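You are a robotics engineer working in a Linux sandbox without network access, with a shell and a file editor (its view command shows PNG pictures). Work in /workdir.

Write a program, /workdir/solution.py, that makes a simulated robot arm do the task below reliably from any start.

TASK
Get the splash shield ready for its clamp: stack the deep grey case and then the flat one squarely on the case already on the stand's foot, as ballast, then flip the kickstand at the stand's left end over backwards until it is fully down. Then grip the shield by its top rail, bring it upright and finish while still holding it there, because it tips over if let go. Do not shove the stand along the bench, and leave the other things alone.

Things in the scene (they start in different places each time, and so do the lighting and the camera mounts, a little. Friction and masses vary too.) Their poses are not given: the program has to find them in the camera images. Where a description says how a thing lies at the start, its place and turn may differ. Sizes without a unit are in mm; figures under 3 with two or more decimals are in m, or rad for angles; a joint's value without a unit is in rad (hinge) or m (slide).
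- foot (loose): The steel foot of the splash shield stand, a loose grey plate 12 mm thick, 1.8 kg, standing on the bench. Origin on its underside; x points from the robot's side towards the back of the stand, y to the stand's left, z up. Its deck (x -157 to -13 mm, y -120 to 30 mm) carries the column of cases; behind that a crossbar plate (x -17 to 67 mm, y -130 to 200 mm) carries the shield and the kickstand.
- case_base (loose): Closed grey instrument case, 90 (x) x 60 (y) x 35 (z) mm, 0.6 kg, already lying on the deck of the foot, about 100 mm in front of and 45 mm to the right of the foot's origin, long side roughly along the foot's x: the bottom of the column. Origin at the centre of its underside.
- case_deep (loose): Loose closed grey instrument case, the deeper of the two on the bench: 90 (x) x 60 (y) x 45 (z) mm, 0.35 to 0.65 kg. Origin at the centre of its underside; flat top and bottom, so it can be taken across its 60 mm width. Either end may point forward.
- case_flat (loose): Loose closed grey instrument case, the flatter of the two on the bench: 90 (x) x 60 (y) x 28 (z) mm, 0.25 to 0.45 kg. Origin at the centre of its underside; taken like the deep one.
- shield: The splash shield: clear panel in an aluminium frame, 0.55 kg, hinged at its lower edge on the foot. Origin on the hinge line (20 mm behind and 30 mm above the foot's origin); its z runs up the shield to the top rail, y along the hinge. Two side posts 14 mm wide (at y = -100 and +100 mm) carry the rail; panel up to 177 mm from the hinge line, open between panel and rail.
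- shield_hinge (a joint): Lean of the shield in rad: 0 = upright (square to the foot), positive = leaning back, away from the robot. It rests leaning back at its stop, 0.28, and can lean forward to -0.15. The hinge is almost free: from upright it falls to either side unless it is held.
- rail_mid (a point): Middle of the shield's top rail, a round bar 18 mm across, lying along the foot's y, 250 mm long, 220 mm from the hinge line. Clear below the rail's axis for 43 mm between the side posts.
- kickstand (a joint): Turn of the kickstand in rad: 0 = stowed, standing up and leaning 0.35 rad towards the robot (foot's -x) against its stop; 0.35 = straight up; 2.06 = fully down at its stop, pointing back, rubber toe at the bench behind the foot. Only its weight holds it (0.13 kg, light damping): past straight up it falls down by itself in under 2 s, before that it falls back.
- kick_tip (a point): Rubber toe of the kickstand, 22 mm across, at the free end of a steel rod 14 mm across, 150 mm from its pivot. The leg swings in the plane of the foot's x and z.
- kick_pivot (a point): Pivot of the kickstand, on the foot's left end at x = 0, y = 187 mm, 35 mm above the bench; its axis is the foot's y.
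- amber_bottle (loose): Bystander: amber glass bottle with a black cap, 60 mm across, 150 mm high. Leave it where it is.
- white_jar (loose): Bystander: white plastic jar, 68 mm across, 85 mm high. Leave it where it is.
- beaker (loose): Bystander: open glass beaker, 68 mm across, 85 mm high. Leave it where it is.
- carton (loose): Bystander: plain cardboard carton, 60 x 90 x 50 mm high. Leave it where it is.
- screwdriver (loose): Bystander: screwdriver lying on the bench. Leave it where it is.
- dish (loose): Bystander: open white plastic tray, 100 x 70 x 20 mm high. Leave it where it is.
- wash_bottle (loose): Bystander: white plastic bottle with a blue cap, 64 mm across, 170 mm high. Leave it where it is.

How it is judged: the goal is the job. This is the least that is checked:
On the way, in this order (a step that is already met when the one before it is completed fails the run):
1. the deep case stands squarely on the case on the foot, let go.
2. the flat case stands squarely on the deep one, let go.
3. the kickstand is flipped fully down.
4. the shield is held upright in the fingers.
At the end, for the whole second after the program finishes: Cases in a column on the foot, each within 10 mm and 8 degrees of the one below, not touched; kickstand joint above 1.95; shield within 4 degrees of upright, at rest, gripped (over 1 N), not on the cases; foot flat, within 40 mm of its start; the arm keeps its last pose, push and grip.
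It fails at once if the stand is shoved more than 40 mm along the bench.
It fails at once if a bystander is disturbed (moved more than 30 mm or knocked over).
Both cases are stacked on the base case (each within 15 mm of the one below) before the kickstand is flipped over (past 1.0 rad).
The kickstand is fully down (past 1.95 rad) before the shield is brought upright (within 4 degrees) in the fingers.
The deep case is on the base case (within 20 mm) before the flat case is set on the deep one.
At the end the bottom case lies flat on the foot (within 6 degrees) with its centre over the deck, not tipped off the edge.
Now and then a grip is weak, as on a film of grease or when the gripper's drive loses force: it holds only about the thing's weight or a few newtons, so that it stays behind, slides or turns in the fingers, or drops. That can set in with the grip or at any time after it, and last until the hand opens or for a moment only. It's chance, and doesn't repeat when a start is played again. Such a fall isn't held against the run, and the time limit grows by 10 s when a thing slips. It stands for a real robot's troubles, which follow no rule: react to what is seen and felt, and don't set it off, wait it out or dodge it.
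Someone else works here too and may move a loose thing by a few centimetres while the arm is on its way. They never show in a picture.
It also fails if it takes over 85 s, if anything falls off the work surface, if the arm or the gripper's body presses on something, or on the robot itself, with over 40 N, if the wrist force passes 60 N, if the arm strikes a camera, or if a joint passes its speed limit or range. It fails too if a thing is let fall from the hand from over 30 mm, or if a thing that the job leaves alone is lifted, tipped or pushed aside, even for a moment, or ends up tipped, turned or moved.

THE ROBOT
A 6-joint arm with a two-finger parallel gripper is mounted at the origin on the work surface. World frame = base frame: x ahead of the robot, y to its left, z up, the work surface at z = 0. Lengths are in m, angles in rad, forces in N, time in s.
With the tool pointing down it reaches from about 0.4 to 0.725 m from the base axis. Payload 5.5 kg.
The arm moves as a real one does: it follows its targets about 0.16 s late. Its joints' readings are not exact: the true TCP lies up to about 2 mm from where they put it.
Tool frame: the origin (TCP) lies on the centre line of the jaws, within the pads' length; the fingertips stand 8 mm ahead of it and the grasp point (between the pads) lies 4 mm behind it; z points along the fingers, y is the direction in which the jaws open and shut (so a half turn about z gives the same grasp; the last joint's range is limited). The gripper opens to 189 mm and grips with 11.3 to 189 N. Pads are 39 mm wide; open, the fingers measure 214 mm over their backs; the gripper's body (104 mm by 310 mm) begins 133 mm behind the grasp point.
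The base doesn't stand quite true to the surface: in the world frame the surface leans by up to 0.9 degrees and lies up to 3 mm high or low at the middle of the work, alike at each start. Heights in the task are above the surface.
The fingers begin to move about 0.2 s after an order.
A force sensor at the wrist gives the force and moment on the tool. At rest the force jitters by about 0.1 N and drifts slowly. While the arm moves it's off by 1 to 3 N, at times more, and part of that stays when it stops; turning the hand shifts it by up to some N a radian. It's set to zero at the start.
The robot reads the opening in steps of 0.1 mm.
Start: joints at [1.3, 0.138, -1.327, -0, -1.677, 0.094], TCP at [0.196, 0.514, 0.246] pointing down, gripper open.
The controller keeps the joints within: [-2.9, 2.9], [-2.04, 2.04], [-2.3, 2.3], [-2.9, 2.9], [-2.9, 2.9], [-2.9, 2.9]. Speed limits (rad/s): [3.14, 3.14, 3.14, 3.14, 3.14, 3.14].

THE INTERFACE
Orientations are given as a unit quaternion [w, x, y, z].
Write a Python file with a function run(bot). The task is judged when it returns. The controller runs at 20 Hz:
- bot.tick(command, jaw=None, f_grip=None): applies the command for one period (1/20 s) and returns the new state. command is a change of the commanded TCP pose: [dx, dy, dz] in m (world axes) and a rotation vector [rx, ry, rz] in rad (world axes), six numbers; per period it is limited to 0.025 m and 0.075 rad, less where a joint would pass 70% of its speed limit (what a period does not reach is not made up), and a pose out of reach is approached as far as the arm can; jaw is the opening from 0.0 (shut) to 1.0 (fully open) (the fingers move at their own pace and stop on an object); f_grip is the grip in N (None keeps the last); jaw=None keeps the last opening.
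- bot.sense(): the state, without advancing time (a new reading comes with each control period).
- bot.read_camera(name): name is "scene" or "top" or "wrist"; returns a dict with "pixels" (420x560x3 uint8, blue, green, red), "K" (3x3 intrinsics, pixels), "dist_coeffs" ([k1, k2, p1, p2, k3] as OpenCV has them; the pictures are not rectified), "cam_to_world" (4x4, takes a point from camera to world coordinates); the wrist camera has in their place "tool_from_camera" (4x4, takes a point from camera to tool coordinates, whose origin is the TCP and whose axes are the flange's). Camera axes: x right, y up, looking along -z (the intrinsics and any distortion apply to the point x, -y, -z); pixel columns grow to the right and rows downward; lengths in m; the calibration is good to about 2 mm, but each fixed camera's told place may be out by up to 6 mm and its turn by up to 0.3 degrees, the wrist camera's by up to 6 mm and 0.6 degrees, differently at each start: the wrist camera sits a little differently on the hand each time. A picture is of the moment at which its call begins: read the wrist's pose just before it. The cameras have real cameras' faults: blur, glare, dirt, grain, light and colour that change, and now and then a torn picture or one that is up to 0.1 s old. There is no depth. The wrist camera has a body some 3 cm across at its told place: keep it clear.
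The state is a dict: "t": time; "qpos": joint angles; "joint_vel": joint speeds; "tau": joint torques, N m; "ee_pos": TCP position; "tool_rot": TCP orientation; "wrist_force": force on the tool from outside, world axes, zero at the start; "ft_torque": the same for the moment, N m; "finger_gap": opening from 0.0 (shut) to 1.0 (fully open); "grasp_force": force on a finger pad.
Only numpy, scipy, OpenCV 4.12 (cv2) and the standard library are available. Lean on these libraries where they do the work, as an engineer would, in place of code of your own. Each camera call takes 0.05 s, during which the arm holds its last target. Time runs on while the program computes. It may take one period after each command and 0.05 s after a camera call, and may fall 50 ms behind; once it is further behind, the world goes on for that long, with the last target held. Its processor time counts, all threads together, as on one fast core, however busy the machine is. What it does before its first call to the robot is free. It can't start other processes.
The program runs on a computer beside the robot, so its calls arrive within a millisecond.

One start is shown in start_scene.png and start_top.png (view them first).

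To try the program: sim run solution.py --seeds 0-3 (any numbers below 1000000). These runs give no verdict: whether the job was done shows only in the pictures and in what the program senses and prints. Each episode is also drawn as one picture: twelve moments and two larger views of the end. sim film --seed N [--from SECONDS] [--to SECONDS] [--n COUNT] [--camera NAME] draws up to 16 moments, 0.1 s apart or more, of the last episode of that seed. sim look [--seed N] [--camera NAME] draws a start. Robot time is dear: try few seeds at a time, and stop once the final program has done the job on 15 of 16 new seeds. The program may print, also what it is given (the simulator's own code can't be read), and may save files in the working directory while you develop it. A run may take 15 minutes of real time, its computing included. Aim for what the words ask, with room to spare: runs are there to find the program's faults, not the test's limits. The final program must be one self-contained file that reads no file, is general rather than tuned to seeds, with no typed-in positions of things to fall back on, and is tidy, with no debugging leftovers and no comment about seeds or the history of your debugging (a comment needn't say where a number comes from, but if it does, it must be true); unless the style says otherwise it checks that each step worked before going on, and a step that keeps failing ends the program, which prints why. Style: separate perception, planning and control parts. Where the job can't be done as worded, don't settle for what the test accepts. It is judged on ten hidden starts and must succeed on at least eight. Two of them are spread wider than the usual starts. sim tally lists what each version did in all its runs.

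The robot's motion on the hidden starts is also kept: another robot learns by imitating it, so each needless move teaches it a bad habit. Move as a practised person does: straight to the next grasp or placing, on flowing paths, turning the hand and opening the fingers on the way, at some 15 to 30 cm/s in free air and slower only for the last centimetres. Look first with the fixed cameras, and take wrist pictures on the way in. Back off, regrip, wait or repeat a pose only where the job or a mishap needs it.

View /workdir/start_scene.png

View /workdir/start_top.png

```bash
cd /workdir; ls -la; sim --help; sim run --help; sim look --help; sim film --help; nproc; python3 -V; python3 -c "import scipy,numpy;print(scipy.__version__,numpy.__version__)"; python3 -c "import matplotlib"
```

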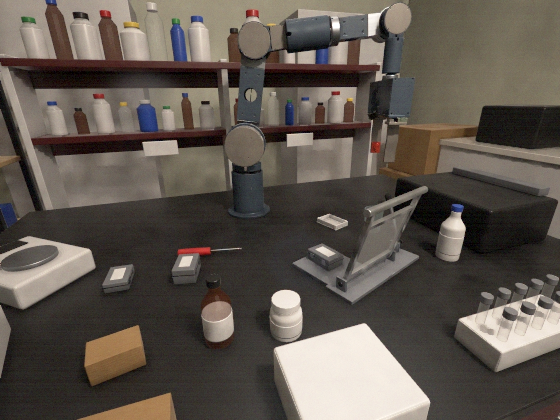

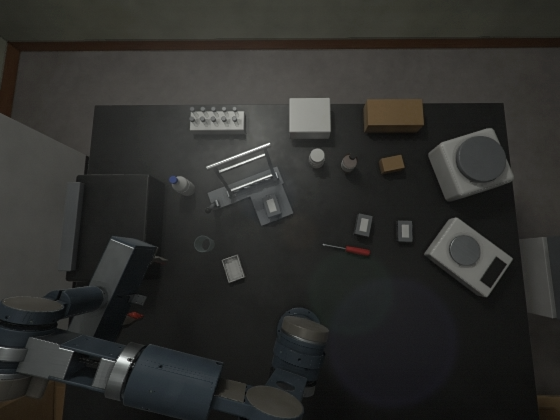

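```text
total 640
drwxr-xr-x  3 agent agent   4096 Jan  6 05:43 .
drwxr-xr-x 23 root  root    4096 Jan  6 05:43 ..
drwxr-xr-x  2 agent agent   4096 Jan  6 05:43 pics
-rw-r--r--  1 agent agent 397424 Jan  1  1970 start_scene.png
-rw-r--r--  1 agent agent 239112 Jan  1  1970 start_top.png
usage: sim [-h] {run,look,film,tally} ...

positional arguments:
  {run,look,film,tally}

options:
  -h, --help            show this help message and exit
usage: sim run [-h] [--seeds SEEDS] [--film] program

positional arguments:
  program

options:
  -h, --help     show this help message and exit
  --seeds SEEDS
  --film
usage: sim look [-h] [--seed SEED] [--camera CAMERA]

options:
  -h, --help       show this help message and exit
  --seed SEED
  --camera CAMERA
usage: sim film [-h] [--seed SEED] [--from START] [--to STOP] [--n N]
                [--camera CAMERA]

options:
  -h, --help       show this help message and exit
  --seed SEED
  --from START
  --to STOP
  --n N
  --camera CAMERA
4
Python 3.13.15
1.16.1 2.3.5
Traceback (most recent call last):
  File "<string>", line 1, in <module>
    import matplotlib
ModuleNotFoundError: No module named 'matplotlib'
```

```bash
cd /workdir; mkdir -p d; cat > probe.py <<'E'
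import numpy as np, pickle, time, os
def run(bot):
    s=bot.sense()
    out={'s':s}
    for n in ('top','scene','wrist'):
        out[n]=[bot.read_camera(n) for _ in range(3)]
    k=len(os.listdir('d'))
    print(s)
    for n in ('top','scene','wrist'):
        print(n,{k:v for k,v in out[n][0].items() if k!='pixels'})
    print([a for a in dir(bot) if a[0]!='_'], k)
    pickle.dump(out,open(f'd/start_{time.time():.3f}.pkl','wb'))
E
time sim run probe.py --seeds 0; ls d pics; sim look --seed 1; sim tally
```

```text
seed 0: ran (1.75 s)
  peaks (forces smoothed over 0.04 s; joint_speed as a share of its limit): {'wrist_N': 0.06, 'joint_speed': 0.0}
  printed:
    {'t': 0.0, 'qpos': array([ 1.29959314e+00,  1.37988446e-01, -1.32780368e+00,  1.09142017e-04,
           -1.67670101e+00,  9.35928029e-02]), 'joint_vel': array([ 0.00120163, -0.00072883, -0.00281148, -0.00124275, -0.00202937,
           -0.00013674]), 'tau': array([ 3.97478028e-01, -5.38378665e+01,  4.42724747e+01, -3.26096620e+00,
            2.25617867e-02,  3.32521133e-03]), 'ee_pos': array([0.19610044, 0.5136558 , 0.24603018]), 'tool_rot': array([ 2.47254398e-04,  8.23634537e-01,  5.67120749e-01, -3.80169823e-04]), 'wrist_force': array([0., 0., 0.]), 'ft_torque': array([-6.25361118e-05, -8.79903072e-04,  5.32262519e-04]), 'grasp_force': 0.0, 'finger_gap': 1.0002757742893509}
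    top {'K': array([[303.8175    ,   0.        , 294.98166667],
           [  0.        , 303.8175    , 212.74916667],
           [  0.        ,   0.        ,   1.        ]]), 'dist_coeffs': array([0., 0., 0., 0., 0.]), 'cam_to_world': array([[-0.00733033,  0.98608319, -0.16609094,  0.28581155],
           [-0.99996736, -0.006664  ,  0.00456876, -0.00449386],
           [ 0.00339835,  0.16611901,  0.98609986,  1.28453947],
           [ 0.        ,  0.        ,  0.        ,  1.        ]])}
    scene {'K': array([[290.61666667,   0.        , 279.5       ],
           [  0.        , 290.61666667, 209.5       ],
           [  0.        ,   0.        ,   1.        ]]), 'dist_coeffs': array([0.0016, 0.    , 0.    , 0.    , 0.    ]), 'cam_to_world': array([[ 0.33324615, -0.37623132,  0.86452125,  1.18850277],
           [ 0.94282099,  0.12717503, -0.30808293, -0.25380898],
           [ 0.00596493,  0.91775623,  0.39709938,  0.48586554],
           [ 0.        ,  0.        ,  0.        ,  1.        ]])}
    wrist {'K': array([[344.28625,   0.     , 277.84625],
           [  0.     , 343.76125, 206.6825 ],
           [  0.     ,   0.     ,   1.     ]]), 'dist_coeffs': array([-0.05395,  0.05936, -0.00029,  0.0005 , -0.01968]), 'tool_from_camera': array([[-4.81148047e-04,  9.63659561e-01,  2.67132961e-01,
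             9.82585834e-02],
           [ 9.99999387e-01,  1.97310610e-04,  1.08937323e-03,
             8.67007155e-03],
           [ 9.97076758e-04,  2.67133322e-01, -9.63659065e-01,
            -2.37193017e-01],
           [ 0.00000000e+00,  0.00000000e+00,  0.00000000e+00,
             1.00000000e+00]])}
    ['IKError', 'read_camera', 'sense', 'tick'] 0
1 run
d:
start_1799214258.799.pkl

pics:
picture: /workdir/pics/look_1.png
version 1, probe.py: 1 runs, on seeds 0; peak wrist force 0 N, highest fall 0 mm, largest shift of a thing to be left alone 0 mm
The program as it stands hasn't run.

real	0m6.933s
user	0m0.048s
sys	0m0.004s
```

```bash
cd /workdir; rm d/*; cat > probe.py <<'E'
import numpy as np, pickle, time, os
def run(bot):
    s=bot.sense()
    out={'s':s}
    for n in ('top','scene','wrist'):
        out[n]=[bot.read_camera(n) for _ in range(3)]
    key=int(abs(out['top'][0]['cam_to_world'][0,3])*1e6)
    print(key, out['top'][0]['cam_to_world'][:3,3], out['scene'][0]['cam_to_world'][:3,3],out['wrist'][0]['tool_from_camera'][:3,3])
    pickle.dump(out,open(f'd/start_{key}.pkl','wb'))
E
time sim run probe.py --seeds 0-15 > p.log; cat p.log | grep -A1 printed; ls d pics
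```

View /workdir/pics/look_1.png

```text
  printed:
    285811 [ 0.28581155 -0.00449386  1.28453947] [ 1.18850277 -0.25380898  0.48586554] [ 0.09825858  0.00867007 -0.23719302]
--
  printed:
    268160 [0.26816008 0.00611325 1.30545962] [ 1.19156192 -0.27528589  0.44754657] [ 0.09825805  0.008675   -0.23719161]
--
  printed:
    279552 [0.2795525  0.02307735 1.31082016] [ 1.20790927 -0.24767539  0.47175882] [ 0.09826228  0.0086783  -0.23718873]
--
  printed:
    292575 [0.2925755  0.00628069 1.31184843] [ 1.2071242  -0.26311401  0.47305372] [ 0.09825858  0.00867227 -0.2371923 ]
--
  printed:
    269192 [ 0.26919256 -0.00698405  1.30887729] [ 1.20469823 -0.23803177  0.47263595] [ 0.09825698  0.00867612 -0.23719167]
--
  printed:
    278175 [0.27817513 0.01794167 1.29657103] [ 1.1949321  -0.26603704  0.47180356] [ 0.09826247  0.00867502 -0.23718976]
--
  printed:
    305324 [ 0.30532426 -0.00805197  1.29921093] [ 1.19021687 -0.25961981  0.47842792] [ 0.09825766  0.00867413 -0.23719205]
--
  printed:
    265067 [ 0.26506714 -0.00334015  1.28946959] [ 1.18302229 -0.27105447  0.44681925] [ 0.09825431  0.00867956 -0.2371916 ]
--
  printed:
    300140 [0.30014081 0.01457053 1.30154273] [ 1.22208129 -0.25465656  0.44673871] [ 0.09826085  0.00867855 -0.23718924]
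--
  printed:
    278493 [0.27849324 0.00542543 1.31022446] [ 1.19623717 -0.24682569  0.45862425] [ 0.09826587  0.00867754 -0.23718748]
--
  printed:
    304894 [ 0.30489461 -0.00358706  1.31601418] [ 1.19176972 -0.24892906  0.46999507] [ 0.09826019  0.00867266 -0.2371915 ]
--
  printed:
    275048 [ 0.27504834 -0.002012    1.31607556] [ 1.18334324 -0.23741476  0.47083612] [ 0.09825966  0.0086827  -0.23718832]
--
  printed:
    287794 [0.28779482 0.01271784 1.29876729] [ 1.19503872 -0.24803421  0.48159005] [ 0.09826063  0.008671   -0.23719187]
--
  printed:
    302400 [0.30240057 0.00326578 1.31233993] [ 1.2127426  -0.25270808  0.47542622] [ 0.0982658   0.00867953 -0.23718683]
--
  printed:
    299331 [0.2993316  0.00568396 1.30315446] [ 1.20742059 -0.26409135  0.46521471] [ 0.09826277  0.00867207 -0.23719062]
--
  printed:
    275541 [0.27554198 0.01006749 1.31079327] [ 1.1906603  -0.27855193  0.45745003] [ 0.09825389  0.00867213 -0.23719426]
d:
start_265067.pkl
start_268160.pkl
start_269192.pkl
start_275048.pkl
start_275541.pkl
start_278175.pkl
start_278493.pkl
start_279552.pkl
start_285811.pkl
start_287794.pkl
start_292575.pkl
start_299331.pkl
start_300140.pkl
start_302400.pkl
start_304894.pkl
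start_305324.pkl

pics:
look_1.png

real	0m34.772s
user	0m0.039s
sys	0m0.016s
```

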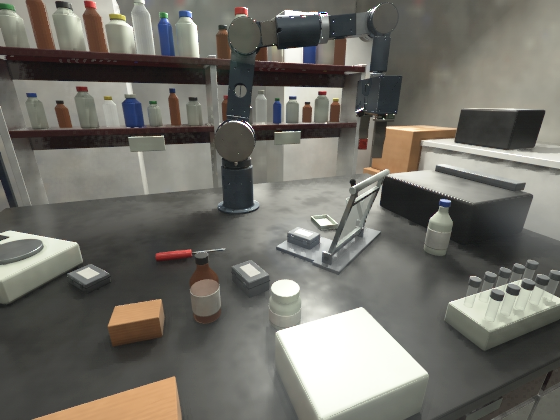

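```bash
cd /workdir; python3 - <<'E'
import re,os
keys=[l.split()[0] for l in open('p.log') if re.match(r'\s+\d{6} ',l)]
for i,k in enumerate(keys): os.rename(f'd/start_{k}.pkl',f'd/s{i}.pkl')
E
cat > mont.py <<'E'
import pickle,cv2,numpy as np
def rect(c,z=0.03,res=0.002):
    xs=np.arange(0.95,0.25,-res); ys=np.arange(0.5,-0.5,-res)
    Y,X=np.meshgrid(ys,xs); P=np.stack([X,Y,np.full_like(X,z)],-1)
    T=np.linalg.inv(c['cam_to_world']); p=P@T[:3,:3].T+T[:3,3]
    u=c['K'][0,0]*p[...,0]/-p[...,2]+c['K'][0,2]; v=c['K'][1,1]*p[...,1]/p[...,2]+c['K'][1,2]
    return cv2.remap(c['pixels'],u.astype('f4'),v.astype('f4'),cv2.INTER_CUBIC)
D=[pickle.load(open(f'd/s{i}.pkl','rb')) for i in range(16)]
ims=[rect(d['top'][0]) for d in D]
cv2.imwrite('m_top.png',np.vstack([np.hstack(ims[i*4:i*4+4]) for i in range(4)]))
ims=[d['scene'][0]['pixels'][130:400,20:520] for d in D]
cv2.imwrite('m_scene.png',np.vstack([np.hstack(ims[i*4:i*4+4]) for i in range(4)]))
ims=[d['wrist'][0]['pixels'] for d in D]
cv2.imwrite('m_w.png',np.vstack([np.hstack(ims[i*2:i*2+2]) for i in range(2)]))
E
python3 mont.py
```

View /workdir/m_top.png

View /workdir/m_scene.png

View /workdir/m_w.png

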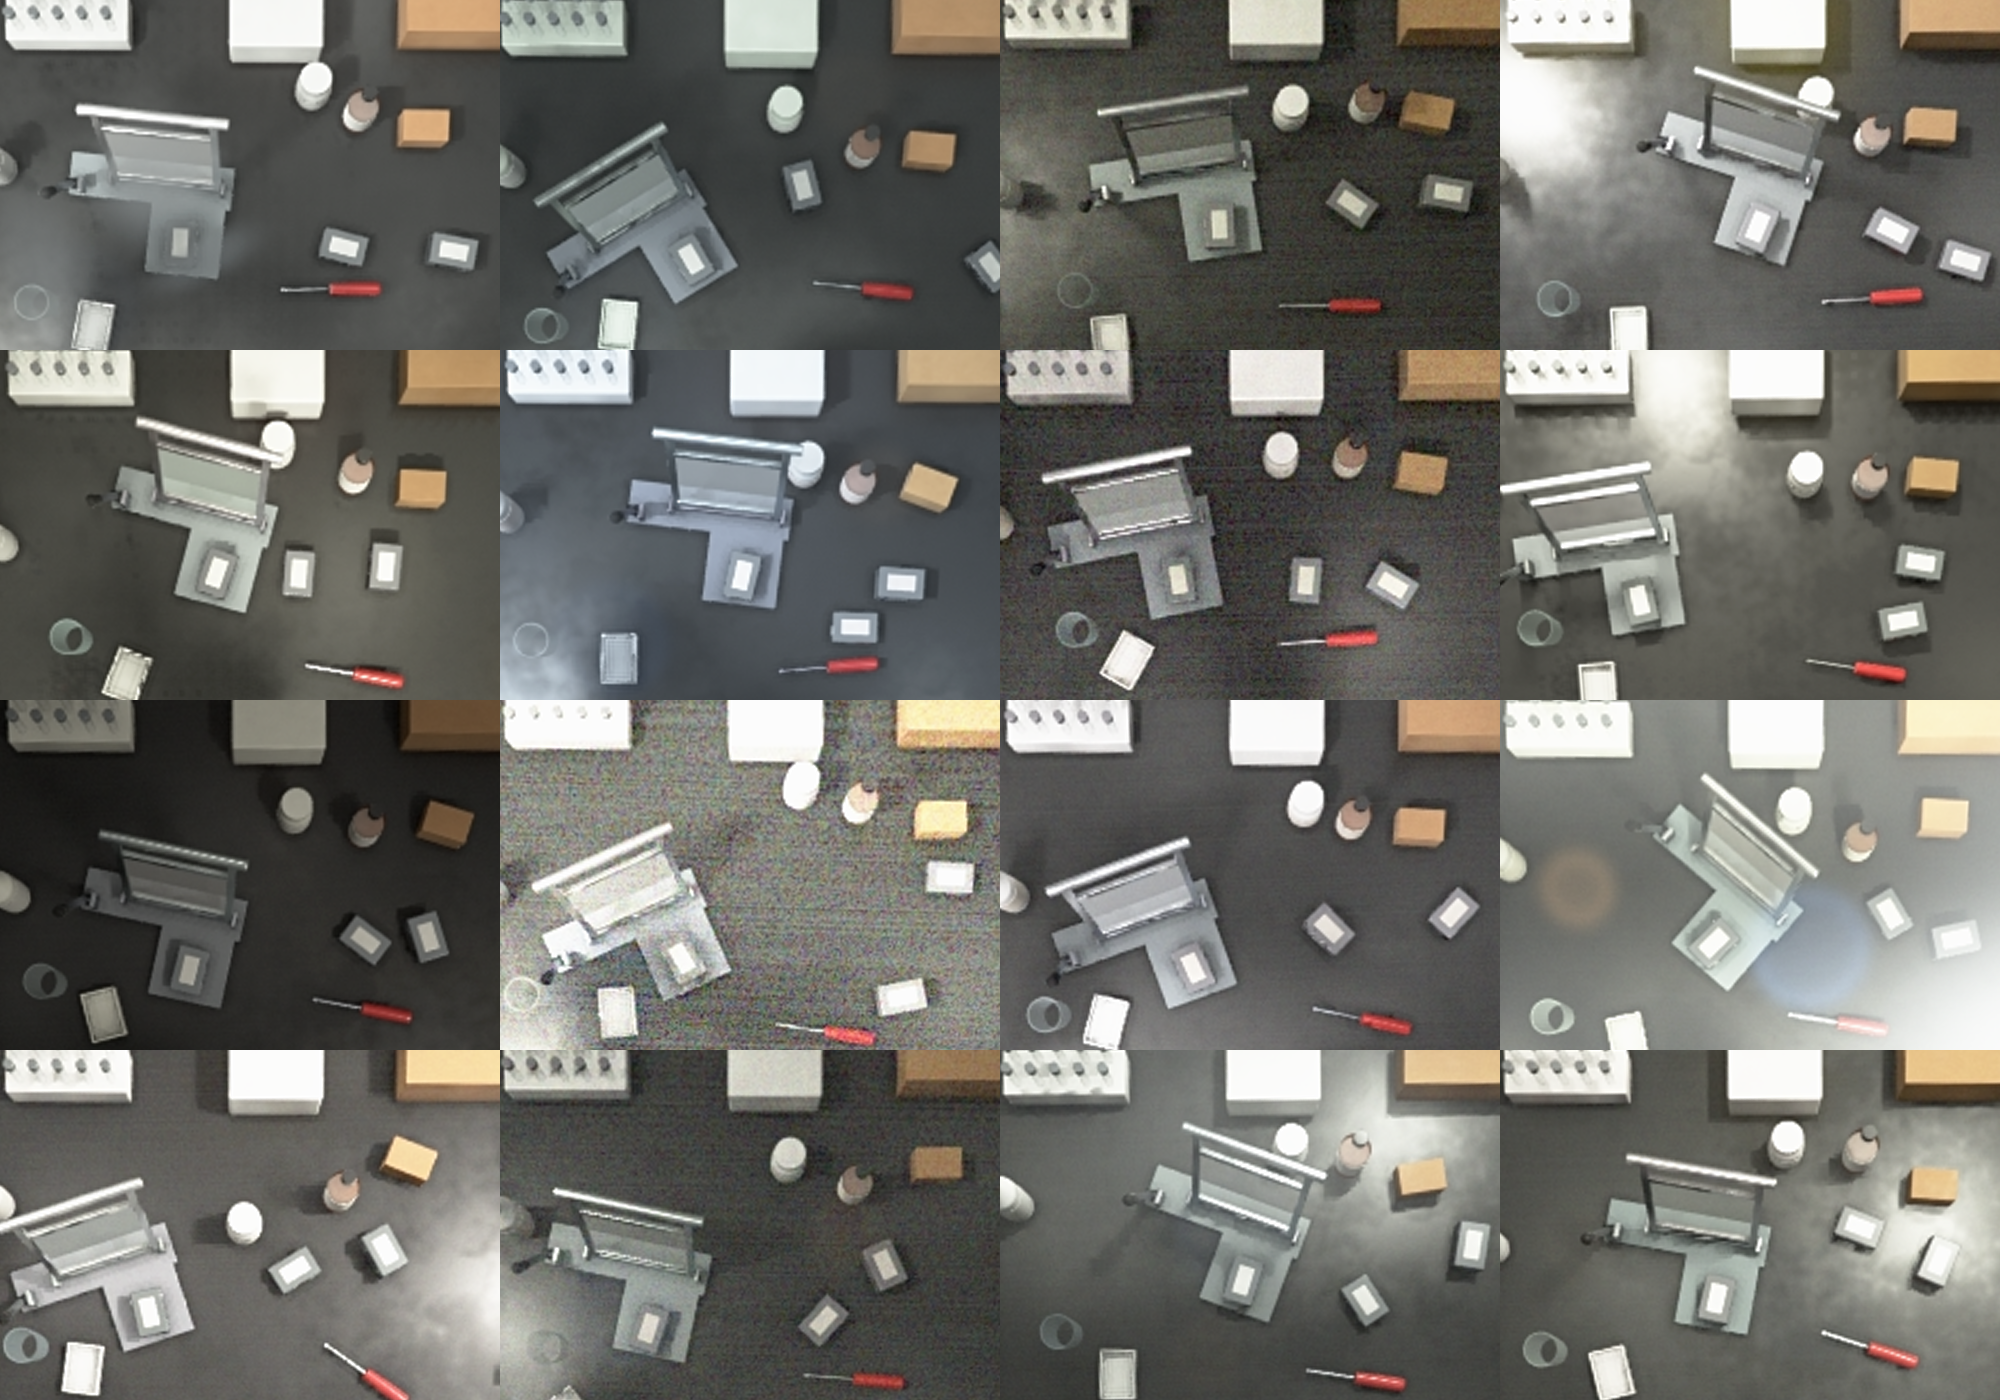

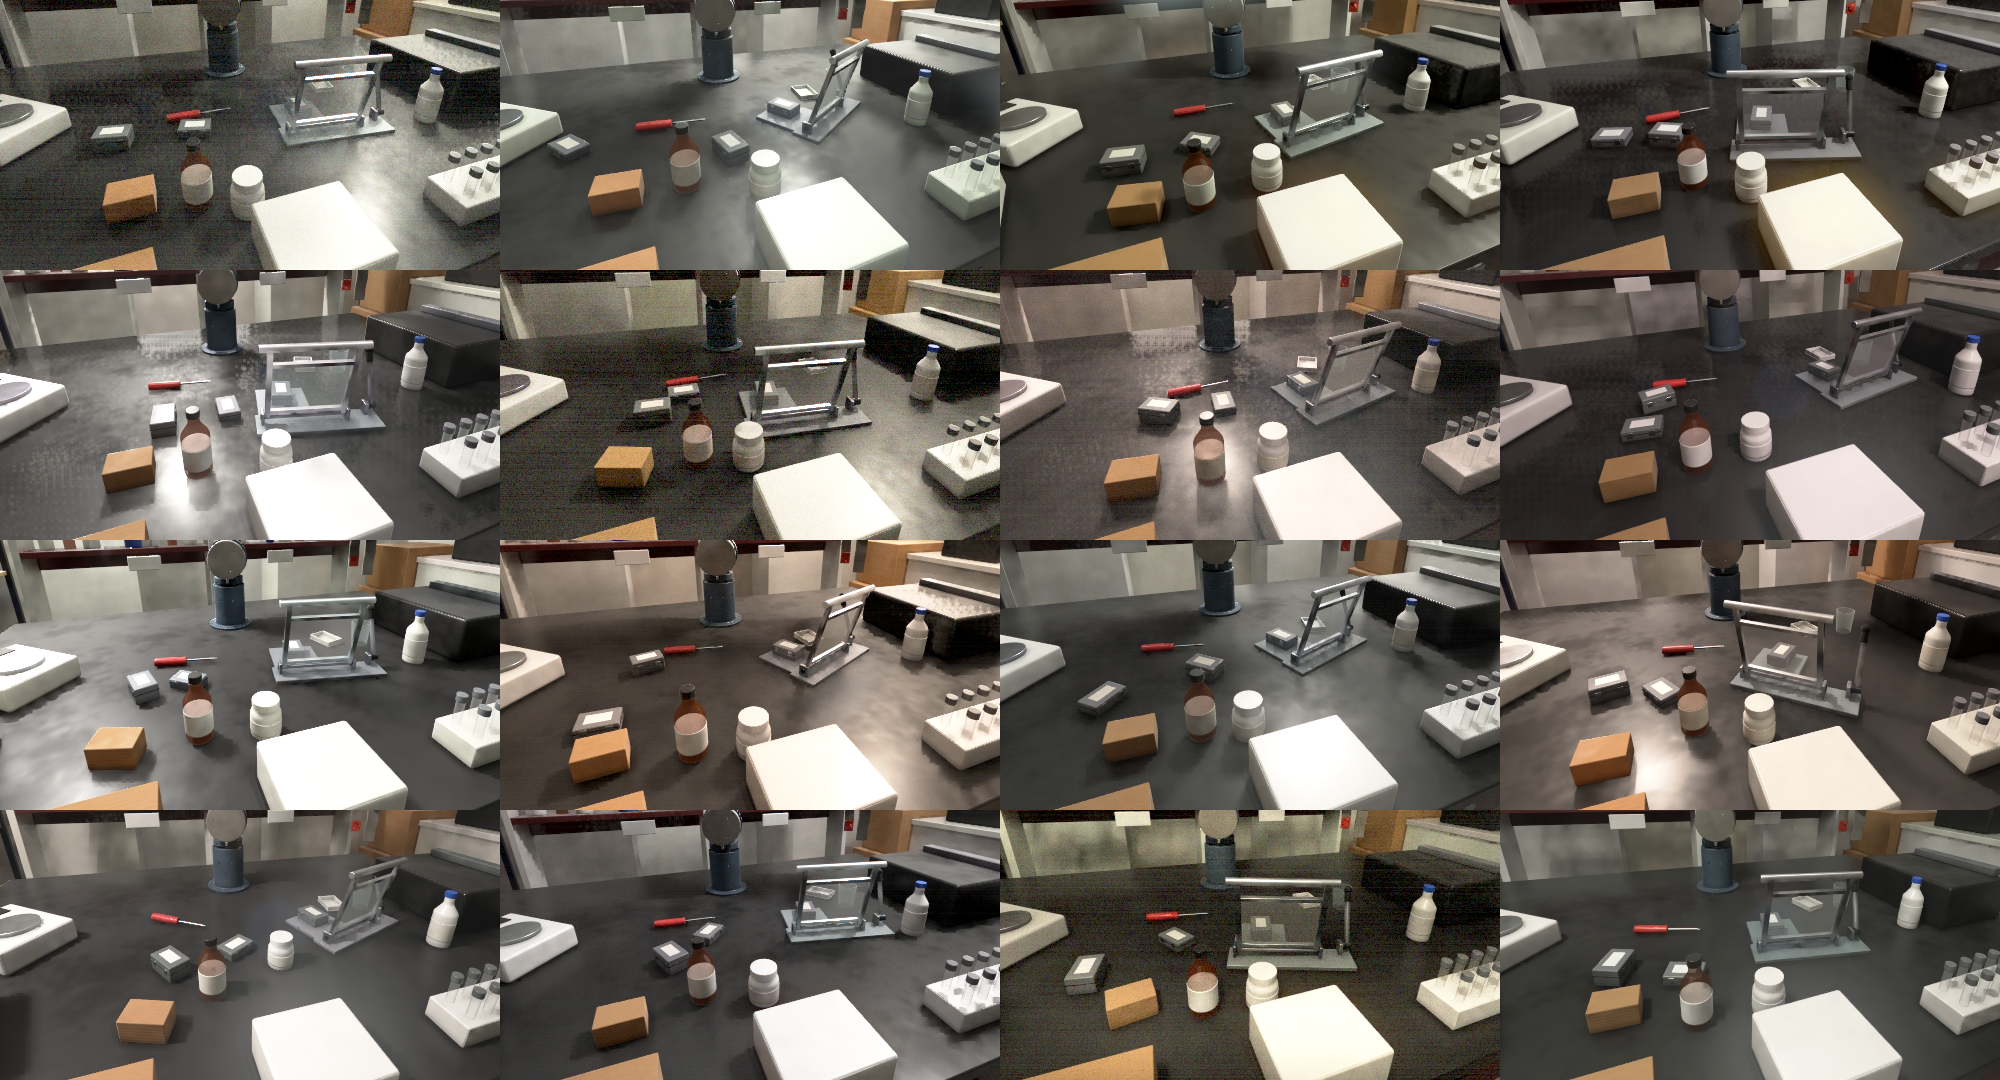

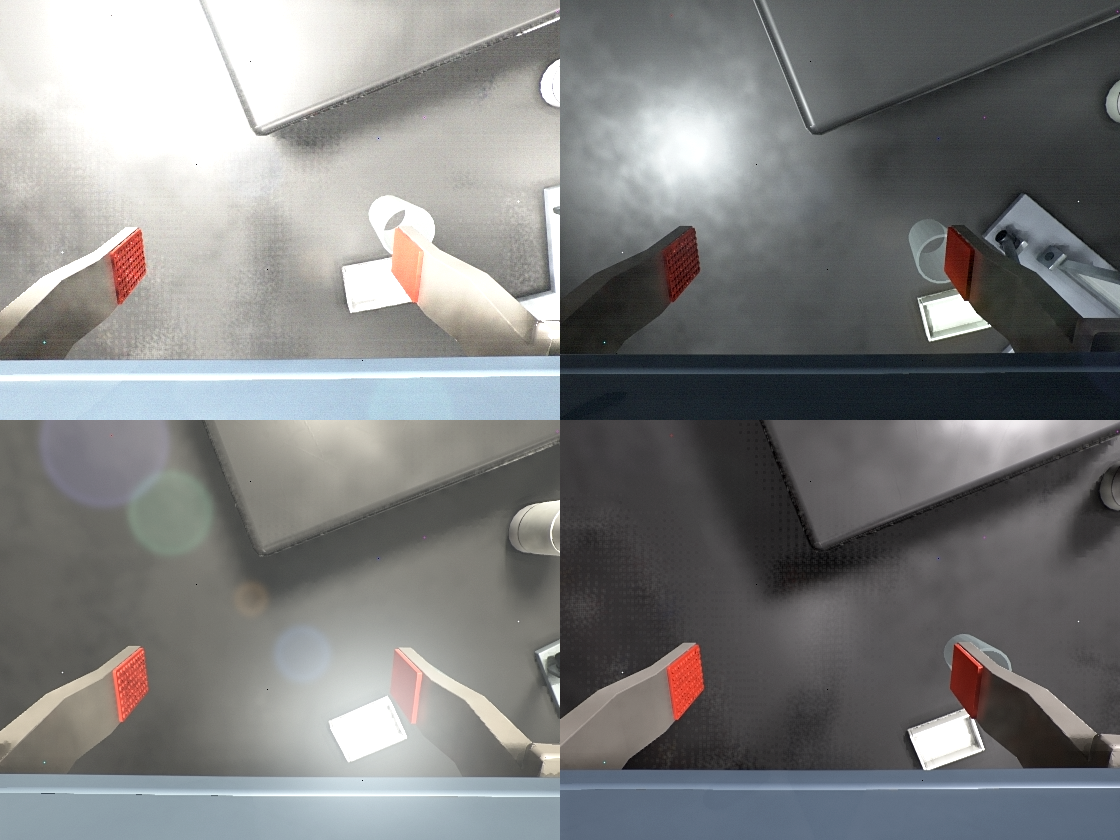

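```bash
cd /workdir; cat > probe2.py <<'E'
import numpy as np, pickle
from scipy.spatial.transform import Rotation as Ro
def down(yaw): return Ro.from_euler('z',yaw)*Ro.from_euler('x',np.pi)
def run(bot):
    s=bot.sense(); log=[]; pics=[]
    C={'p':s['ee_pos'].copy(),'R':Ro.from_quat(s['tool_rot'],scalar_first=True)}
    def tick(p,R,jaw=None,f=None):
        s=bot.tick(np.r_[p-C['p'],(R*C['R'].inv()).as_rotvec()],jaw,f); C['p']=p;C['R']=R
        log.append(dict(s,cp=p,cq=R.as_quat())); return s
    def pic(tag,n='wrist'):
        s=bot.sense(); pics.append((tag,n,s,bot.read_camera(n)))
    def go(p,yaw,v=0.2,jaw=None,snap=0,settle=6):
        p0,R0=C['p'],C['R']; p=np.array(p); rv=(down(yaw)*R0.inv()).as_rotvec()
        n=int(max(np.linalg.norm(p-p0)/v,np.linalg.norm(rv)/0.7,0.4)*20)
        for i in range(1,n+1):
            u=(1-np.cos(np.pi*i/n))/2
            tick(p0+u*(p-p0),Ro.from_rotvec(u*rv)*R0,jaw)
            if snap and i%snap==0: pic('mv')
        for i in range(settle): tick(C['p'],C['R'],jaw)
    def touch():
        f0=bot.sense()['wrist_force'][2]
        for i in range(150):
            s=tick(C['p']-[0,0,0.0003],C['R'])
            if s['wrist_force'][2]-f0>4: break
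        print('touch',s['ee_pos'],s['wrist_force'],[round(l['wrist_force'][2]-f0,1) for l in log[-5:]])
    pic('start');pic('top','top')
    go([0.42,0.3,0.27],0.5,snap=6); pic('a')
    go([0.46,0.14,0.22],-0.1,snap=6); pic('b')
    go([0.46,0.14,0.10],-0.1,jaw=0.55); pic('c'); pic('sc','scene')
    go([0.46,0.14,0.22],-0.1)
    go([0.456,-0.186,0.18],-1.0,snap=6); pic('d')
    go([0.456,-0.186,0.07],-1.75); pic('e')
    go([0.448,-0.404,0.15],-1.7);
    go([0.448,-0.404,0.07],-1.7); pic('f')
    for x,y,yaw in [(0.52,-0.46,-1.0),(0.56,-0.08,0),(0.38,0.0,0),(0.42,0.30,0.0)]:
        go([*C['p'][:2],0.12],yaw,jaw=0,settle=0)
        go([x,y,0.12],yaw,settle=0); go([x,y,0.022],yaw); touch()
        if y==0: pic('closed');pic('sc','scene')
    go([0.42,0.3,0.25],0)
    go([0.52,0.32,0.27],1.45,jaw=0.4); pic('k');pic('sc','scene')
    go([0.64,0.17,0.31],1.45); pic('r');pic('sc','scene')
    pickle.dump((log,pics),open('d/p2.pkl','wb'))
E
sim run probe2.py --seeds 0; python3 - <<'E'
import pickle,cv2,numpy as np
log,pics=pickle.load(open('/workdir/d/p2.pkl','rb'))
ims=[p[3]['pixels'] for p in pics if p[0] not in('mv','top','start')]
print([p[0] for p in pics])
while len(ims)%4: ims.append(ims[0]*0)
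cv2.imwrite('/workdir/m.png',np.vstack([np.hstack(ims[i:i+4]) for i in range(0,len(ims),4)]))
E
```

View /workdir/m.png

```text
seed 0: ran (38.95 s)
  peaks (forces smoothed over 0.04 s; joint_speed as a share of its limit): {'wrist_N': 25.28, 'joint_speed': 0.37}
  printed:
    touch [ 0.52008158 -0.45985438  0.00971493] [ 1.82674787 -8.70707216  7.74301783] [np.float64(-0.5), np.float64(-0.4), np.float64(-0.5), np.float64(-0.3), np.float64(7.4)]
    touch [ 0.56009331 -0.07979866  0.00950247] [ 4.34025757 -4.4516525   5.70720228] [np.float64(0.4), np.float64(0.4), np.float64(0.5), np.float64(0.4), np.float64(5.9)]
    touch [3.80073681e-01 2.34205901e-04 8.31748947e-03] [ 1.9790471  -4.37854595 10.3609349 ] [np.float64(-0.2), np.float64(-0.4), np.float64(-0.4), np.float64(-0.2), np.float64(10.1)]
    touch [0.42011835 0.3001219  0.00795804] [ 1.98193205 -5.76368768 11.66080989] [np.float64(0.4), np.float64(0.1), np.float64(-0.2), np.float64(0.2), np.float64(11.7)]
seed 0 drawn, picture: /workdir/pics/film_18_0.png
1 run
['start', 'top', 'mv', 'mv', 'mv', 'mv', 'mv', 'a', 'mv', 'mv', 'b', 'c', 'sc', 'mv', 'mv', 'mv', 'mv', 'mv', 'd', 'e', 'f', 'closed', 'sc', 'k', 'sc', 'r', 'sc']
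```

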